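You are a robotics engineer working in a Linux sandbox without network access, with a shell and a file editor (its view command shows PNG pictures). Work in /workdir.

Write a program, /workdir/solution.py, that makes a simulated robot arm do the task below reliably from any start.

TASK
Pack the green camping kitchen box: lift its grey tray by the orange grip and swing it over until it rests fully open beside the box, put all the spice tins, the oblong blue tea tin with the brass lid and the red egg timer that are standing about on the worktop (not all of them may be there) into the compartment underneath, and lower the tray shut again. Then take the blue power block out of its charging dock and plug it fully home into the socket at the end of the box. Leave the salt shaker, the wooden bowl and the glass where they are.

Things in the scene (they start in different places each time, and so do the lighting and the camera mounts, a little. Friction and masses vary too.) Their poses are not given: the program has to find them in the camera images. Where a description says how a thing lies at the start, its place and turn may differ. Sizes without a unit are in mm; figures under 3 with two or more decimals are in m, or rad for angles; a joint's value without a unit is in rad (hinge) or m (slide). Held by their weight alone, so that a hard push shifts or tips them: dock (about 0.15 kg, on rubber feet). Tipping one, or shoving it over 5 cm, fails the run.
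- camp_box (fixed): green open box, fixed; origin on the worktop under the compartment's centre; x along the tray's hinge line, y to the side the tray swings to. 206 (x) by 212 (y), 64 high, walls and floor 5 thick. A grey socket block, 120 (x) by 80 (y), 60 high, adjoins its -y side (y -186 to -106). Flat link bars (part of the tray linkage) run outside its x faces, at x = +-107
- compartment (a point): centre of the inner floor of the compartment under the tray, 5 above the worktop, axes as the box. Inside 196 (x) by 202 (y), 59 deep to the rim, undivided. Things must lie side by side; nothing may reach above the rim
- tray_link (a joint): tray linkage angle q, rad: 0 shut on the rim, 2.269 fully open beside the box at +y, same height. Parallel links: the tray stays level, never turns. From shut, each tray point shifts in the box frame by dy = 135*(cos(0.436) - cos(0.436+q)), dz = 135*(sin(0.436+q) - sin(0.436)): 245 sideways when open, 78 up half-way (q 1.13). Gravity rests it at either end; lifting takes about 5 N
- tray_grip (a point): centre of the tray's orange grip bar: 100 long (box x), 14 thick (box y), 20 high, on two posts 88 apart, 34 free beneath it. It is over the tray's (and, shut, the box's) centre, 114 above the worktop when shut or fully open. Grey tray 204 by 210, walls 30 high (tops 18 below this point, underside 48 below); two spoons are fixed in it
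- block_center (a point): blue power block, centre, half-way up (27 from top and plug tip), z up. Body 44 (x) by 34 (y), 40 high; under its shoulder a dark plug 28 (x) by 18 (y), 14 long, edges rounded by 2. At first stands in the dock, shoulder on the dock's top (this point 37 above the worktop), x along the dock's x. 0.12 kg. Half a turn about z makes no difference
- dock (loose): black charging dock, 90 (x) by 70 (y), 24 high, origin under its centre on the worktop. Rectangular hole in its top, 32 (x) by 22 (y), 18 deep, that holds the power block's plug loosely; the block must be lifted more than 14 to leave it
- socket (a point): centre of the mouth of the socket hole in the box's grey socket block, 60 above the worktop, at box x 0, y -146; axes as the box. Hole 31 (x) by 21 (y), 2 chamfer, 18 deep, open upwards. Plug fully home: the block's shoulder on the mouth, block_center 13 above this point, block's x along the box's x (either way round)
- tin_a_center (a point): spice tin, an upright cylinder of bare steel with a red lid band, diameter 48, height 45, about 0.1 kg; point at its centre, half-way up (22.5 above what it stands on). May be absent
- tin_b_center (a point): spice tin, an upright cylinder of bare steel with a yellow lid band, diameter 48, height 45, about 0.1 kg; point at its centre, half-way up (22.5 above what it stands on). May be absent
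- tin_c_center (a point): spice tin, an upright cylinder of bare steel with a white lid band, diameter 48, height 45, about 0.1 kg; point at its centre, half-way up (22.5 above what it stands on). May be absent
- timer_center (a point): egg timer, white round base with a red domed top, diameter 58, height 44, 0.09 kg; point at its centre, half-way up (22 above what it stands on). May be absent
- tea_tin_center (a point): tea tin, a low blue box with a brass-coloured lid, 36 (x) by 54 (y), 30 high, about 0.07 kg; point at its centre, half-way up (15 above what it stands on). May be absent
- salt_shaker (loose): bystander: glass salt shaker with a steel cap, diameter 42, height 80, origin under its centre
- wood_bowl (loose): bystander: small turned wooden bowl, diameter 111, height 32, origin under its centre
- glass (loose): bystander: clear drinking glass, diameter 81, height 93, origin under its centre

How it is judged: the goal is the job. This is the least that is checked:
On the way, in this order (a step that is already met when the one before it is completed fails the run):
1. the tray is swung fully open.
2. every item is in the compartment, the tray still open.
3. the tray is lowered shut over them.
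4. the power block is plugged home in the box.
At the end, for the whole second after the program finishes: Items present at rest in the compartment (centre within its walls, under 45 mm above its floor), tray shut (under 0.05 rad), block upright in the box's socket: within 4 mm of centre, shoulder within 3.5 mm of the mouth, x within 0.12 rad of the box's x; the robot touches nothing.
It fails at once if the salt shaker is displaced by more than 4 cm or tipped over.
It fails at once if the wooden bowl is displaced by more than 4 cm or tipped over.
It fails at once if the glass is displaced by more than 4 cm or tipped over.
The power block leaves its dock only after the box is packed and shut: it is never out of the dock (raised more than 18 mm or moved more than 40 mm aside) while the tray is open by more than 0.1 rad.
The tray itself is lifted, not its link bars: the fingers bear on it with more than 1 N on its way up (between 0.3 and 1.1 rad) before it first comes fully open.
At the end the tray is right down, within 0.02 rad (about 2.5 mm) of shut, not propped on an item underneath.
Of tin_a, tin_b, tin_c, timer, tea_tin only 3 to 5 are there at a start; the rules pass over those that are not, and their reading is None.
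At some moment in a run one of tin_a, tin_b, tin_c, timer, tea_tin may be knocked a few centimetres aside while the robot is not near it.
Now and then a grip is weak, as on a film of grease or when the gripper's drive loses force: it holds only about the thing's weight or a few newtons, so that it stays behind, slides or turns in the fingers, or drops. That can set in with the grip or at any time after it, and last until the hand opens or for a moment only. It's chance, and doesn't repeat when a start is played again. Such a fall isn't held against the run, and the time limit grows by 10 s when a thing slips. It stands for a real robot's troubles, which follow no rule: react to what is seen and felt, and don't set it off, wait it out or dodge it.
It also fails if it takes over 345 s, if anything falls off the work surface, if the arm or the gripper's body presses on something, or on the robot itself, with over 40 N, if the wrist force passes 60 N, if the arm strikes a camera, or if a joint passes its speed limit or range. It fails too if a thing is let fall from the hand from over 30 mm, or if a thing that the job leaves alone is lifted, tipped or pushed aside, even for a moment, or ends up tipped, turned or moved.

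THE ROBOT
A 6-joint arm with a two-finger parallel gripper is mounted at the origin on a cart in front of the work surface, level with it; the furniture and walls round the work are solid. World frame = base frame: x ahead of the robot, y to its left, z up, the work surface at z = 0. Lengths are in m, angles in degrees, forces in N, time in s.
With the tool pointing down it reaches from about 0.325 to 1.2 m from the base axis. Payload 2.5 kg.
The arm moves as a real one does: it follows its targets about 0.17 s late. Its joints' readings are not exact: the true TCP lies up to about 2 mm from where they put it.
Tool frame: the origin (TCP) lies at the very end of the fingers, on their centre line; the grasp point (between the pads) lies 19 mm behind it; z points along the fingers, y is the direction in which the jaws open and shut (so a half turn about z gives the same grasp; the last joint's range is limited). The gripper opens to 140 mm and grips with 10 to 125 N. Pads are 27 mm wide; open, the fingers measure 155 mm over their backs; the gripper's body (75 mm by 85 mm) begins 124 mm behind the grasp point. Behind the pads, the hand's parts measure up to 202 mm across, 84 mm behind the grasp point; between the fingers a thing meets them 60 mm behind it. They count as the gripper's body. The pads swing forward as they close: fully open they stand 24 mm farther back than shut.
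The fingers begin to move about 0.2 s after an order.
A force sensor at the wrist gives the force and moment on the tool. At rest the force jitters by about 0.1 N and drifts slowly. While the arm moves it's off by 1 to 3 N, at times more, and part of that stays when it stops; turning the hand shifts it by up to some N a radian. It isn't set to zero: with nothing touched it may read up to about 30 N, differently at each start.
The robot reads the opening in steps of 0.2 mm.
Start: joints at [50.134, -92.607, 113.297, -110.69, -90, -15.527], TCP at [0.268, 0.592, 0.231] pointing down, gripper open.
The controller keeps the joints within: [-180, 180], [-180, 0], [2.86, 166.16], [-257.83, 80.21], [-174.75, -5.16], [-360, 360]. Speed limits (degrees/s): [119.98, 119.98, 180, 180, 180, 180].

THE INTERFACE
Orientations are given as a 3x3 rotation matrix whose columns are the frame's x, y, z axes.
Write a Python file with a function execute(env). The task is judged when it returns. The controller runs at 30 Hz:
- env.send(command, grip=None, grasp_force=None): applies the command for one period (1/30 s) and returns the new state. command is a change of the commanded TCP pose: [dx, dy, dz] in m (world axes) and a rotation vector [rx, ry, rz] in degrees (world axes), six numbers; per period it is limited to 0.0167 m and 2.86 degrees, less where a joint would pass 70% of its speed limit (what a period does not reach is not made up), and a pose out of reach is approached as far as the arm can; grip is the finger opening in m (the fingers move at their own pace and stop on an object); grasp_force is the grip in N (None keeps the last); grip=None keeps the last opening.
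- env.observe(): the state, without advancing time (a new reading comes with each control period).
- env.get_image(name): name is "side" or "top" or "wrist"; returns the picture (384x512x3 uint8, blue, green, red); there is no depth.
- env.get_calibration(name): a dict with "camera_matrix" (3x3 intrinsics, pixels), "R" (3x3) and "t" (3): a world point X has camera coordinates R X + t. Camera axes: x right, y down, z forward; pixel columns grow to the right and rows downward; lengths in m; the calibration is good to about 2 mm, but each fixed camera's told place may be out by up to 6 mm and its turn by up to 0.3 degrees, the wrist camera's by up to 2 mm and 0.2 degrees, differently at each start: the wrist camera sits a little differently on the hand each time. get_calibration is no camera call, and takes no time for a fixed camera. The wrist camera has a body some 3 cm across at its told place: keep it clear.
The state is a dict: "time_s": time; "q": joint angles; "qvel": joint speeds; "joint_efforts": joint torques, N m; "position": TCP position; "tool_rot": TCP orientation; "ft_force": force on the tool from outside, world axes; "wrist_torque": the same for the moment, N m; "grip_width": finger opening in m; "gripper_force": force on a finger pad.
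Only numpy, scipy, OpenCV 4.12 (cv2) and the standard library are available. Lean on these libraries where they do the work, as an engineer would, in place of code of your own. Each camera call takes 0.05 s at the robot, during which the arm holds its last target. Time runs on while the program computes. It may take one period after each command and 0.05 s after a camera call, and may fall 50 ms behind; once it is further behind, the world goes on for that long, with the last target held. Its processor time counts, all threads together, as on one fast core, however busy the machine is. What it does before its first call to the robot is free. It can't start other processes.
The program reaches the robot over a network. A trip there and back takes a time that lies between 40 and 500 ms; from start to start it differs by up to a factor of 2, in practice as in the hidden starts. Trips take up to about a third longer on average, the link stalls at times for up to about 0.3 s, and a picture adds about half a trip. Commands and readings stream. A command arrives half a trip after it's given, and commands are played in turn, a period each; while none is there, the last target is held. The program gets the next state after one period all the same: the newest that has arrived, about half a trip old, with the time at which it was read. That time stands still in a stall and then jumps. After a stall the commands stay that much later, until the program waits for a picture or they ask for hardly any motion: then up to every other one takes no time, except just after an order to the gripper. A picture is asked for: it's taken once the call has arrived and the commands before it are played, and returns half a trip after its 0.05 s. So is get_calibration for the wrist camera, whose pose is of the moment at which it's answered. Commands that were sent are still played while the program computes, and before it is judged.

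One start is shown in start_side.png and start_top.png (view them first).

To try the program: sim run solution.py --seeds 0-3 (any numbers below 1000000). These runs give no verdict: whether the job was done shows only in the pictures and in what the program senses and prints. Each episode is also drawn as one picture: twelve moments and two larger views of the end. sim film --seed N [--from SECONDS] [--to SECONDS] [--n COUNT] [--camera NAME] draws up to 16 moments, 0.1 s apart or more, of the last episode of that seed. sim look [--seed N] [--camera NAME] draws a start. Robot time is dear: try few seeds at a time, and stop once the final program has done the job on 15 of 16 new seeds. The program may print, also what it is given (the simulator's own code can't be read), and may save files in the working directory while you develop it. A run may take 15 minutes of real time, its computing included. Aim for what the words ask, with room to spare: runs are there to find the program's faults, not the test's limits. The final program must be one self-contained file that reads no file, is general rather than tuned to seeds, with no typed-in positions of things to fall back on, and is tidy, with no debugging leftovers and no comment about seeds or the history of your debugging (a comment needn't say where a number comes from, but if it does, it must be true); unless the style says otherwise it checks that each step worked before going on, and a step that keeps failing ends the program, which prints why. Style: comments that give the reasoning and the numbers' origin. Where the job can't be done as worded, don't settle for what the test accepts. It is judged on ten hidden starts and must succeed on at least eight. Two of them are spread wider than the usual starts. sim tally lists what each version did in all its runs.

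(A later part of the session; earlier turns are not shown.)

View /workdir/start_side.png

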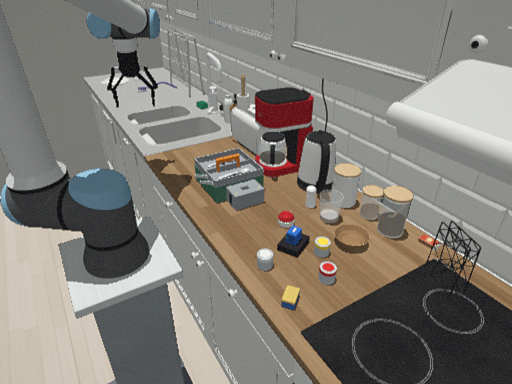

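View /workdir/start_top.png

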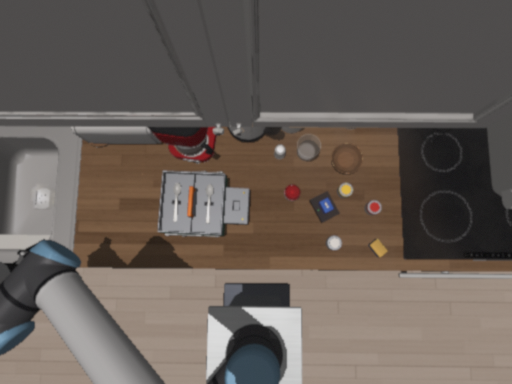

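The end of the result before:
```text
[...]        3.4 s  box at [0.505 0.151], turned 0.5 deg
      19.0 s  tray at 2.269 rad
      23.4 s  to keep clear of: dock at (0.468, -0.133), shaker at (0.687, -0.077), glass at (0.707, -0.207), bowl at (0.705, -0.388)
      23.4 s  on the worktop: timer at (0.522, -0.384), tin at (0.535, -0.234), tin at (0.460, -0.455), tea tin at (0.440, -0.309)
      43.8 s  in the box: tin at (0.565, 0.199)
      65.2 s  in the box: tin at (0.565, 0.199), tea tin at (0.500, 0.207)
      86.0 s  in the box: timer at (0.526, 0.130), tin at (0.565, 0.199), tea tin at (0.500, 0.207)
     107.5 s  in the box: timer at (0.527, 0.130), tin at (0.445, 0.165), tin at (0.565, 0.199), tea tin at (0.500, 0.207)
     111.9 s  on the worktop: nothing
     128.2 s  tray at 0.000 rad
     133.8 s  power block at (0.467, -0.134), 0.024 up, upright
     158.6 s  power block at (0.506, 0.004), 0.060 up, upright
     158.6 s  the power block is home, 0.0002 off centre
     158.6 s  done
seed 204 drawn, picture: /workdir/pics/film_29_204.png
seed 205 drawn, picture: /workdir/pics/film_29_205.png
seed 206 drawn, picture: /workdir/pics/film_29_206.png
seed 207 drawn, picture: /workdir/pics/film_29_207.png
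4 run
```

```bash
cd /workdir; sim run solution.py --seeds 208-211 > b3.txt; grep -v "taking the" b3.txt | cut -c1-230
```

```text
seed 208: ran (148.62 s, 2.85 s of it while the program computed)
  peaks (forces smoothed over 0.04 s; joint_speed as a share of its limit): {'wrist_N': 33.68, 'joint_speed': 0.57}
  printed:
       3.5 s  box at [0.511 0.251], turned 0.0 deg
      21.9 s  tray at 2.269 rad
      26.6 s  to keep clear of: dock at (0.467, -0.056), shaker at (0.651, -0.085), glass at (0.711, -0.195), bowl at (0.665, -0.316)
      26.6 s  on the worktop: tin at (0.373, -0.218), tin at (0.420, -0.397), tea tin at (0.451, -0.333)
      47.6 s  in the box: tin at (0.572, 0.302)
      69.0 s  in the box: tin at (0.572, 0.302), tea tin at (0.508, 0.310)
      92.8 s  in the box: tin at (0.450, 0.273), tin at (0.572, 0.302), tea tin at (0.508, 0.310)
      97.7 s  on the worktop: nothing
     116.7 s  tray at -0.001 rad
     122.2 s  power block at (0.467, -0.057), 0.024 up, upright
     147.2 s  power block at (0.511, 0.104), 0.060 up, upright
     147.2 s  the power block is home, 0.0006 off centre
     147.2 s  done
seed 209: ran (185.75 s, 3.23 s of it while the program computed)
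  peaks (forces smoothed over 0.04 s; joint_speed as a share of its limit): {'wrist_N': 10.77, 'joint_speed': 0.57}
  printed:
       3.4 s  box at [0.498 0.211], turned -6.5 deg
      19.9 s  tray at 2.269 rad
      24.6 s  to keep clear of: dock at (0.571, -0.075), shaker at (0.672, 0.082), glass at (0.717, -0.212), bowl at (0.669, -0.336)
      24.6 s  on the worktop: timer at (0.559, -0.354), tin at (0.467, -0.402), tin at (0.482, -0.231), tin at (0.459, -0.322), tea tin at (0.449, -0.074)
      45.6 s  in the box: tea tin at (0.559, 0.262)
      66.4 s  in the box: tin at (0.496, 0.261), tea tin at (0.559, 0.262)
      87.8 s  in the box: tin at (0.496, 0.261), tin at (0.557, 0.194), tea tin at (0.559, 0.262)
     109.1 s  in the box: timer at (0.441, 0.214), tin at (0.496, 0.261), tin at (0.557, 0.193), tea tin at (0.559, 0.262)
     130.9 s  in the box: timer at (0.441, 0.214), tin at (0.496, 0.261), tin at (0.499, 0.179), tin at (0.557, 0.193), tea tin at (0.559, 0.262)
     135.7 s  on the worktop: nothing
     153.0 s  tray at 0.000 rad
     158.7 s  power block at (0.570, -0.076), 0.024 up, upright
     184.3 s  power block at (0.481, 0.065), 0.060 up, upright
     184.3 s  the power block is home, 0.0005 off centre
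     184.3 s  done
seed 210: ran (187.57 s, 4.0 s of it while the program computed)
  peaks (forces smoothed over 0.04 s; joint_speed as a share of its limit): {'wrist_N': 23.24, 'joint_speed': 0.61}
  printed:
       3.8 s  box at [0.426 0.138], turned 1.2 deg
      22.4 s  tray at 2.269 rad
      27.1 s  to keep clear of: dock at (0.538, -0.123), shaker at (0.652, -0.013), glass at (0.697, -0.184), bowl at (0.673, -0.352)
      27.1 s  on the worktop: timer at (0.483, -0.408), tin at (0.405, -0.219), tin at (0.563, -0.445), tin at (0.509, -0.298), tea tin at (0.446, -0.118)
      48.4 s  in the box: tea tin at (0.479, 0.197)
      68.6 s  in the box: tin at (0.417, 0.187), tea tin at (0.480, 0.197)
      88.9 s  in the box: tin at (0.417, 0.187), tin at (0.486, 0.129), tea tin at (0.479, 0.197)
     110.5 s  in the box: timer at (0.369, 0.134), tin at (0.417, 0.187), tin at (0.486, 0.129), tea tin at (0.480, 0.197)
     132.0 s  in the box: timer at (0.369, 0.134), tin at (0.430, 0.108), tin at (0.417, 0.187), tin at (0.486, 0.130), tea tin at (0.480, 0.197)
     136.8 s  on the worktop: nothing
     155.3 s  tray at 0.000 rad
     161.1 s  power block at (0.537, -0.124), 0.024 up, upright
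     186.1 s  power block at (0.428, -0.010), 0.060 up, upright
     186.1 s  the power block is home, 0.0002 off centre
     186.1 s  done
seed 211: ran (167.21 s, 2.51 s of it while the program computed)
  peaks (forces smoothed over 0.04 s; joint_speed as a share of its limit): {'wrist_N': 15.59, 'joint_speed': 0.6}
  printed:
       3.5 s  box at [0.466 0.199], turned 1.3 deg
      20.7 s  tray at 2.269 rad
      25.3 s  to keep clear of: dock at (0.513, -0.106), shaker at (0.669, -0.006), glass at (0.673, -0.179), bowl at (0.677, -0.352)
      25.3 s  on the worktop: timer at (0.491, -0.434), tin at (0.337, -0.251), tin at (0.503, -0.216), tea tin at (0.564, -0.293)
      46.4 s  in the box: tin at (0.525, 0.250)
      67.4 s  it had slid, and landed 0.005 early
      70.7 s  in the box: tin at (0.525, 0.250), tea tin at (0.459, 0.256)
      91.3 s  in the box: tin at (0.406, 0.214), tin at (0.525, 0.250), tea tin at (0.459, 0.256)
     112.8 s  in the box: timer at (0.483, 0.184), tin at (0.406, 0.215), tin at (0.525, 0.250), tea tin at (0.459, 0.256)
     117.6 s  on the worktop: nothing
     135.5 s  tray at 0.001 rad
     141.1 s  power block at (0.512, -0.107), 0.024 up, upright
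     165.8 s  power block at (0.469, 0.052), 0.060 up, upright
     165.8 s  the power block is home, 0.0005 off centre
     165.8 s  done
seed 208 drawn, picture: /workdir/pics/film_33_208.png
seed 209 drawn, picture: /workdir/pics/film_33_209.png
seed 210 drawn, picture: /workdir/pics/film_33_210.png
seed 211 drawn, picture: /workdir/pics/film_33_211.png
4 run
```

```bash
cd /workdir; sim run solution.py --seeds 212-215 > b4.txt; grep -v "taking the" b4.txt | cut -c1-230
```

```text
seed 212: ran (189.9 s, 3.07 s of it while the program computed)
  peaks (forces smoothed over 0.04 s; joint_speed as a share of its limit): {'wrist_N': 14.23, 'joint_speed': 0.61}
  printed:
       3.5 s  box at [0.435 0.17 ], turned 3.3 deg
      20.1 s  tray at 2.269 rad
      25.1 s  to keep clear of: dock at (0.480, -0.121), shaker at (0.640, -0.067), glass at (0.718, -0.196), bowl at (0.677, -0.336)
      25.1 s  on the worktop: timer at (0.496, -0.271), tin at (0.327, -0.392), tin at (0.581, -0.408), tin at (0.592, -0.204), tea tin at (0.412, -0.397)
      46.4 s  in the box: tin at (0.493, 0.222)
      67.7 s  in the box: timer at (0.429, 0.215), tin at (0.493, 0.222)
      90.3 s  in the box: timer at (0.429, 0.215), tin at (0.493, 0.222), tea tin at (0.493, 0.154)
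     112.5 s  in the box: timer at (0.429, 0.215), tin at (0.375, 0.178), tin at (0.493, 0.222), tea tin at (0.493, 0.154)
     134.7 s  in the box: timer at (0.429, 0.215), tin at (0.375, 0.178), tin at (0.430, 0.134), tin at (0.493, 0.222), tea tin at (0.493, 0.154)
     139.5 s  on the worktop: nothing
     156.5 s  tray at 0.001 rad
     162.6 s  power block at (0.479, -0.123), 0.024 up, upright
     188.4 s  power block at (0.443, 0.023), 0.060 up, upright
     188.4 s  the power block is home, 0.0009 off centre
     188.4 s  done
seed 213: ran (166.96 s, 2.64 s of it while the program computed)
  peaks (forces smoothed over 0.04 s; joint_speed as a share of its limit): {'wrist_N': 16.86, 'joint_speed': 0.58}
  printed:
       3.3 s  box at [0.454 0.229], turned -1.8 deg
      20.7 s  tray at 2.269 rad
      25.5 s  to keep clear of: dock at (0.482, -0.177), shaker at (0.686, -0.090), glass at (0.710, -0.204), bowl at (0.693, -0.328)
      25.5 s  on the worktop: timer at (0.418, -0.409), tin at (0.406, -0.269), tin at (0.555, -0.304), tea tin at (0.536, -0.405)
      46.0 s  in the box: tin at (0.516, 0.277)
      67.0 s  in the box: tin at (0.456, 0.279), tin at (0.515, 0.277)
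      88.7 s  in the box: tin at (0.456, 0.279), tin at (0.515, 0.277), tea tin at (0.509, 0.209)
     111.1 s  in the box: timer at (0.397, 0.249), tin at (0.456, 0.279), tin at (0.515, 0.277), tea tin at (0.509, 0.209)
     115.8 s  on the worktop: nothing
     134.2 s  tray at 0.000 rad
     140.1 s  power block at (0.482, -0.176), 0.024 up, upright
     165.5 s  power block at (0.449, 0.083), 0.060 up, upright
     165.5 s  the power block is home, 0.0004 off centre
     165.5 s  done
seed 214: ran (217.6 s, 4.92 s of it while the program computed)
  peaks (forces smoothed over 0.04 s; joint_speed as a share of its limit): {'wrist_N': 23.45, 'joint_speed': 0.57}
  printed:
       3.5 s  box at [0.473 0.121], turned 4.7 deg
      22.1 s  tray at 2.269 rad
      26.6 s  to keep clear of: dock at (0.543, -0.186), shaker at (0.646, -0.099), glass at (0.664, -0.196), bowl at (0.677, -0.360)
      26.6 s  on the worktop: timer at (0.454, -0.448), tin at (0.402, -0.124), tin at (0.559, -0.302), tin at (0.561, -0.427), tea tin at (0.407, -0.356)
      47.6 s  in the box: tin at (0.529, 0.176)
      68.4 s  in the box: tin at (0.469, 0.171), tin at (0.529, 0.176)
      75.8 s  the grip is weak: letting go
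      82.4 s  on the worktop: timer at (0.454, -0.448), tin at (0.561, -0.426), tea tin at (0.406, -0.355)
      89.2 s  the grip is weak: letting go
      95.8 s  on the worktop: timer at (0.454, -0.448), tin at (0.561, -0.427), tea tin at (0.406, -0.354)
     116.1 s  in the box: tin at (0.469, 0.171), tin at (0.529, 0.176), tea tin at (0.531, 0.108)
     138.3 s  in the box: tin at (0.409, 0.166), tin at (0.469, 0.171), tin at (0.529, 0.176), tea tin at (0.531, 0.108)
     160.2 s  in the box: timer at (0.455, 0.093), tin at (0.409, 0.166), tin at (0.469, 0.171), tin at (0.529, 0.176), tea tin at (0.531, 0.108)
     164.9 s  on the worktop: nothing
     183.7 s  tray at 0.000 rad
     189.8 s  power block at (0.543, -0.187), 0.024 up, upright
     216.2 s  power block at (0.485, -0.025), 0.060 up, upright
     216.2 s  the power block is home, 0.0015 off centre
     216.2 s  done
seed 215: ran (147.22 s, 1.97 s of it while the program computed)
  peaks (forces smoothed over 0.04 s; joint_speed as a share of its limit): {'wrist_N': 14.11, 'joint_speed': 0.54}
  printed:
       4.1 s  box at [0.456 0.031], turned 4.1 deg
      21.7 s  tray at 2.269 rad
      26.5 s  to keep clear of: dock at (0.563, -0.232), shaker at (0.666, -0.058), glass at (0.693, -0.156), bowl at (0.689, -0.332)
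      26.5 s  on the worktop: tin at (0.410, -0.353), tin at (0.592, -0.383), tea tin at (0.497, -0.371)
      47.9 s  in the box: tin at (0.513, 0.084)
      69.5 s  in the box: tin at (0.526, 0.032), tea tin at (0.449, 0.087)
      91.3 s  in the box: tin at (0.396, 0.043), tin at (0.526, 0.032), tea tin at (0.449, 0.087)
      96.0 s  on the worktop: nothing
     112.3 s  tray at 0.001 rad
     118.6 s  power block at (0.561, -0.234), 0.024 up, upright
     145.7 s  power block at (0.466, -0.116), 0.060 up, upright
     145.7 s  the power block is home, 0.0010 off centre
     145.7 s  done
seed 212 drawn, picture: /workdir/pics/film_37_212.png
seed 213 drawn, picture: /workdir/pics/film_37_213.png
seed 214 drawn, picture: /workdir/pics/film_37_214.png
seed 215 drawn, picture: /workdir/pics/film_37_215.png
4 run
```

```bash
cd /workdir; sim film --seed 215 --from 46 --to 68 --n 12 --camera top; python3 - <<'E'
import cv2,glob,numpy as np
t=[]
for s in range(200,216):
    im=cv2.imread(glob.glob(f'pics/film_*_{s}.png')[0])
    w=cv2.resize(im[675:,:600],(250,188));a=im[70:190,90:270];b=im[520:640,990:1170]
    c=np.zeros((400,500,3),np.uint8);c[:188,:250]=w;c[:188,250:]=cv2.resize(im[790:1020,740:1080],(250,188))
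    c[200:367,:250]=cv2.resize(a,(250,167),interpolation=cv2.INTER_CUBIC);c[200:367,250:]=cv2.resize(b,(250,167),interpolation=cv2.INTER_CUBIC)
    cv2.putText(c,str(s),(5,392),0,.7,(0,255,255),2);t.append(c)
cv2.imwrite('m.png',np.vstack([np.hstack(t[i:i+4]) for i in range(0,16,4)]))
E
cp $(ls -t pics/part_* | head -1) m2.png; sim tally solution.py | tail -30; md5sum solution.py; sed -n '/^class Job/,$p' solution.py | grep -n -i "seed\|debug\|open(" 
```

View /workdir/m.png

View /workdir/m2.png

```text
picture: /workdir/pics/part_1_215.png
version 1, p0.py: 1 runs, on seeds 0; peak wrist force 1 N, highest fall 0 mm, largest shift of a thing to be left alone 0 mm
version 2, p1.py: 3 runs, on seeds 11-13; peak wrist force 1 N, highest fall 0 mm, largest shift of a thing to be left alone 0 mm
version 3, dev.py: 1 runs, on seeds 12; peak wrist force 0 N, highest fall 0 mm, largest shift of a thing to be left alone 0 mm
version 4, dev.py: 1 runs, on seeds 12; peak wrist force 72 N, highest fall 0 mm, largest shift of a thing to be left alone 0 mm
version 5, dev.py: 1 runs, on seeds 12; peak wrist force 51 N, highest fall 0 mm, largest shift of a thing to be left alone 0 mm
version 6, dev.py: 3 runs, on seeds 3,11,13; peak wrist force 28 N, highest fall 0 mm, largest shift of a thing to be left alone 0 mm
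version 7, dev.py: 4 runs, on seeds 11,13,20-21; peak wrist force 40 N, highest fall 0 mm, largest shift of a thing to be left alone 2 mm
version 8, inj2.py: 1 runs, on seeds 11; peak wrist force 4 N, highest fall 2 mm, largest shift of a thing to be left alone 0 mm
version 9, inj1.py: 1 runs, on seeds 3; peak wrist force 12 N, highest fall 10 mm, largest shift of a thing to be left alone 0 mm
version 10, inj3.py: 1 runs, on seeds 3; peak wrist force 18 N, highest fall 2 mm, largest shift of a thing to be left alone 0 mm
version 11, dev.py: 4 runs, on seeds 106,111,116,121; peak wrist force 28 N, highest fall 8 mm, largest shift of a thing to be left alone 3 mm
version 12, solution.py as it stands: 16 runs, on seeds 200-215; peak wrist force 39 N, highest fall 0 mm, largest shift of a thing to be left alone 1 mm
36b6f00fc2943b1eac094715534492c0  solution.py
```

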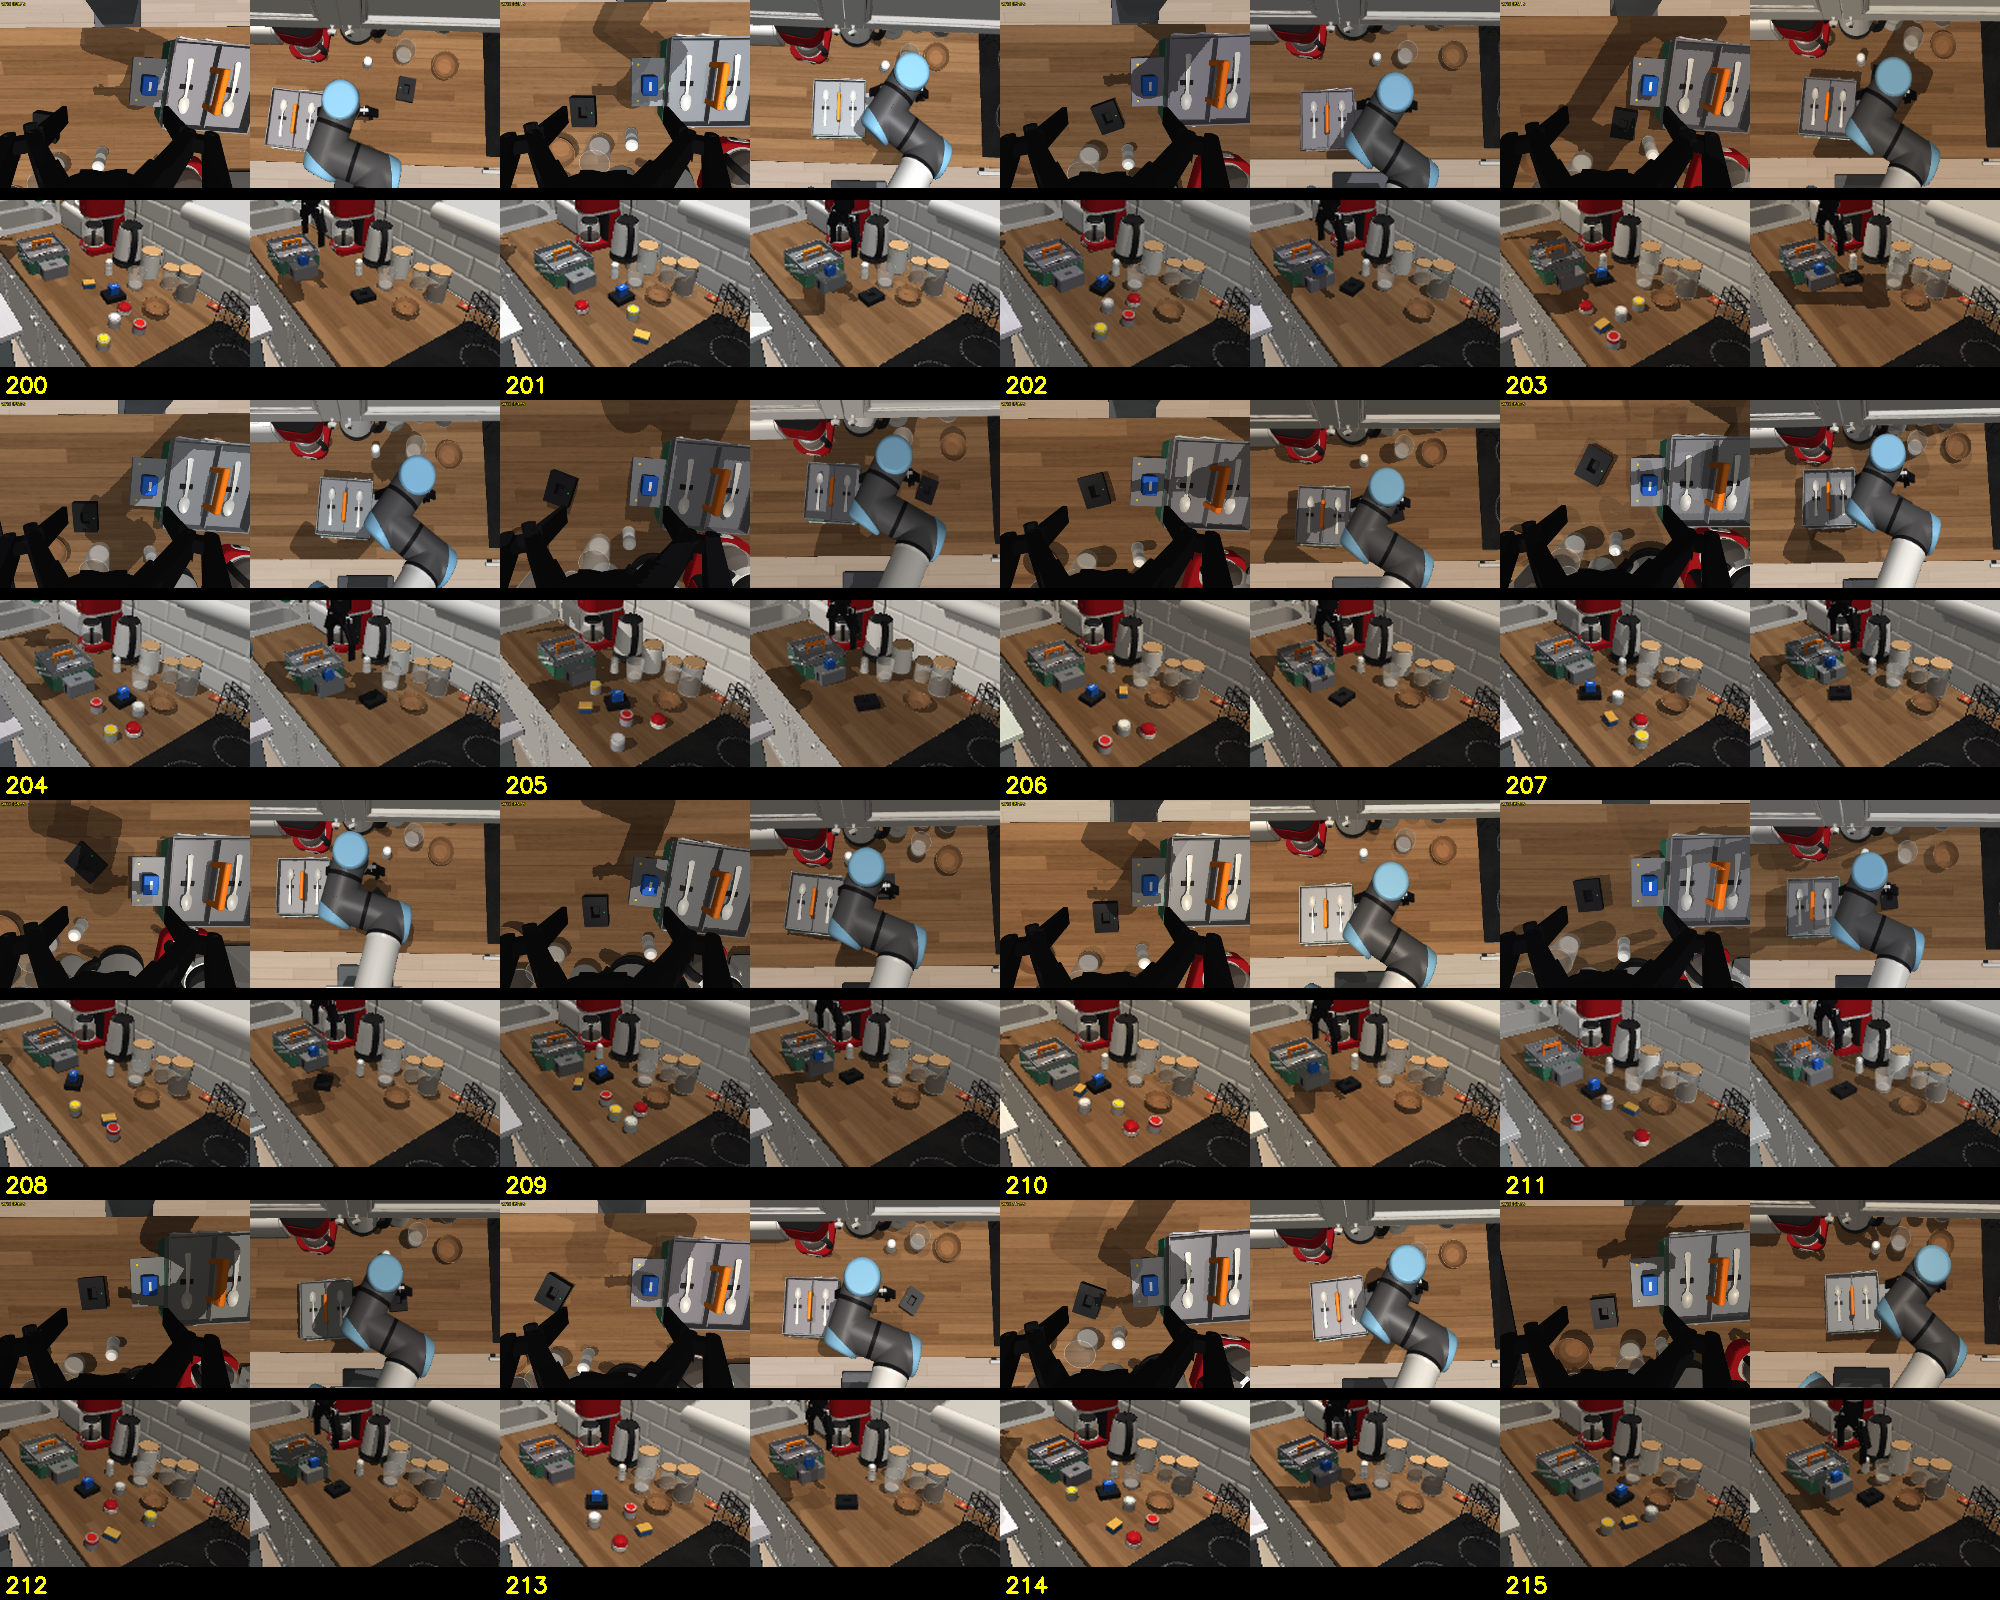

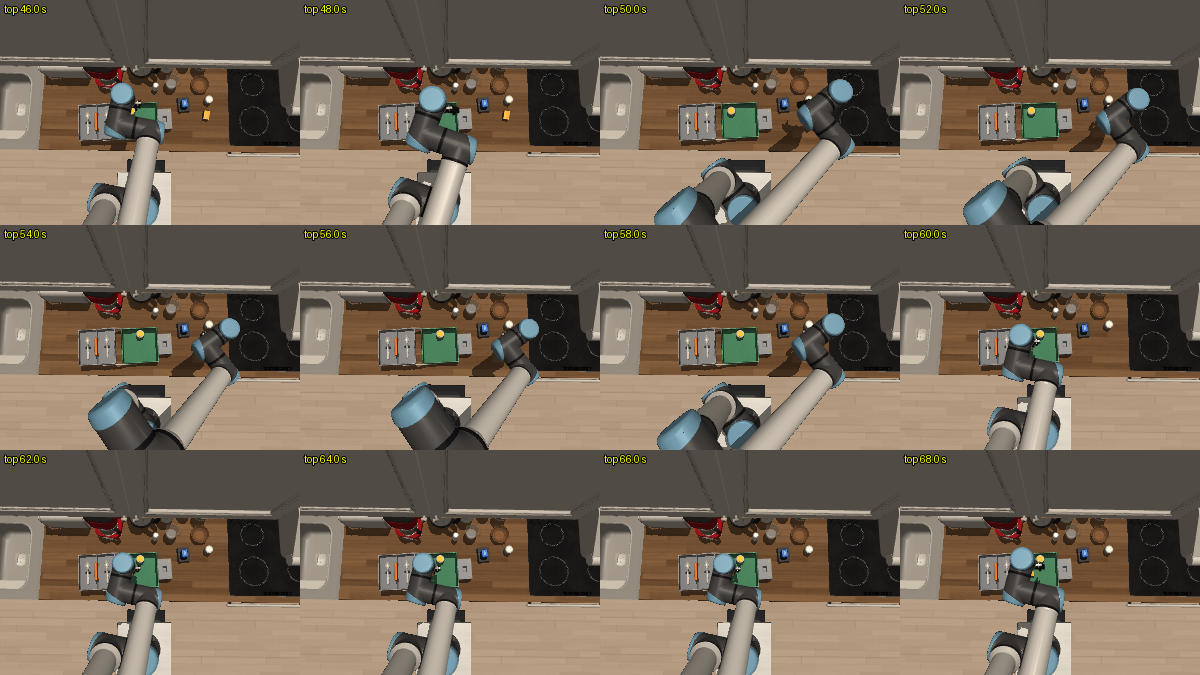

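```bash
cd /workdir; cat b2.txt b3.txt b4.txt | python3 -c "
import sys,re,math
P=lambda l:[tuple(map(float,m)) for m in re.findall(r'\((-?[\d.]+), (-?[\d.]+)\)',l)]
for l in sys.stdin:
    if re.match(r'seed \d+: ',l):s=l[:8];first=None
    if 'on the worktop' in l and first is None:first=P(l)
    if 'taking the' in l:
        d=min(math.dist(P(l)[0],p) for p in first)
        if d>.01:print(s,l.strip(),round(d,3))
"; wc -l solution.py
```

```text
seed 206 94.7 s  taking the timer at (0.451, -0.436) 0.068
seed 207 68.3 s  taking the timer at (0.498, -0.421) 0.044
seed 208 72.4 s  taking the tin at (0.367, -0.446) 0.072
seed 210 71.4 s  taking the tin at (0.519, -0.229) 0.07
seed 211 49.3 s  taking the tea tin at (0.551, -0.260) 0.035
1340 solution.py
```

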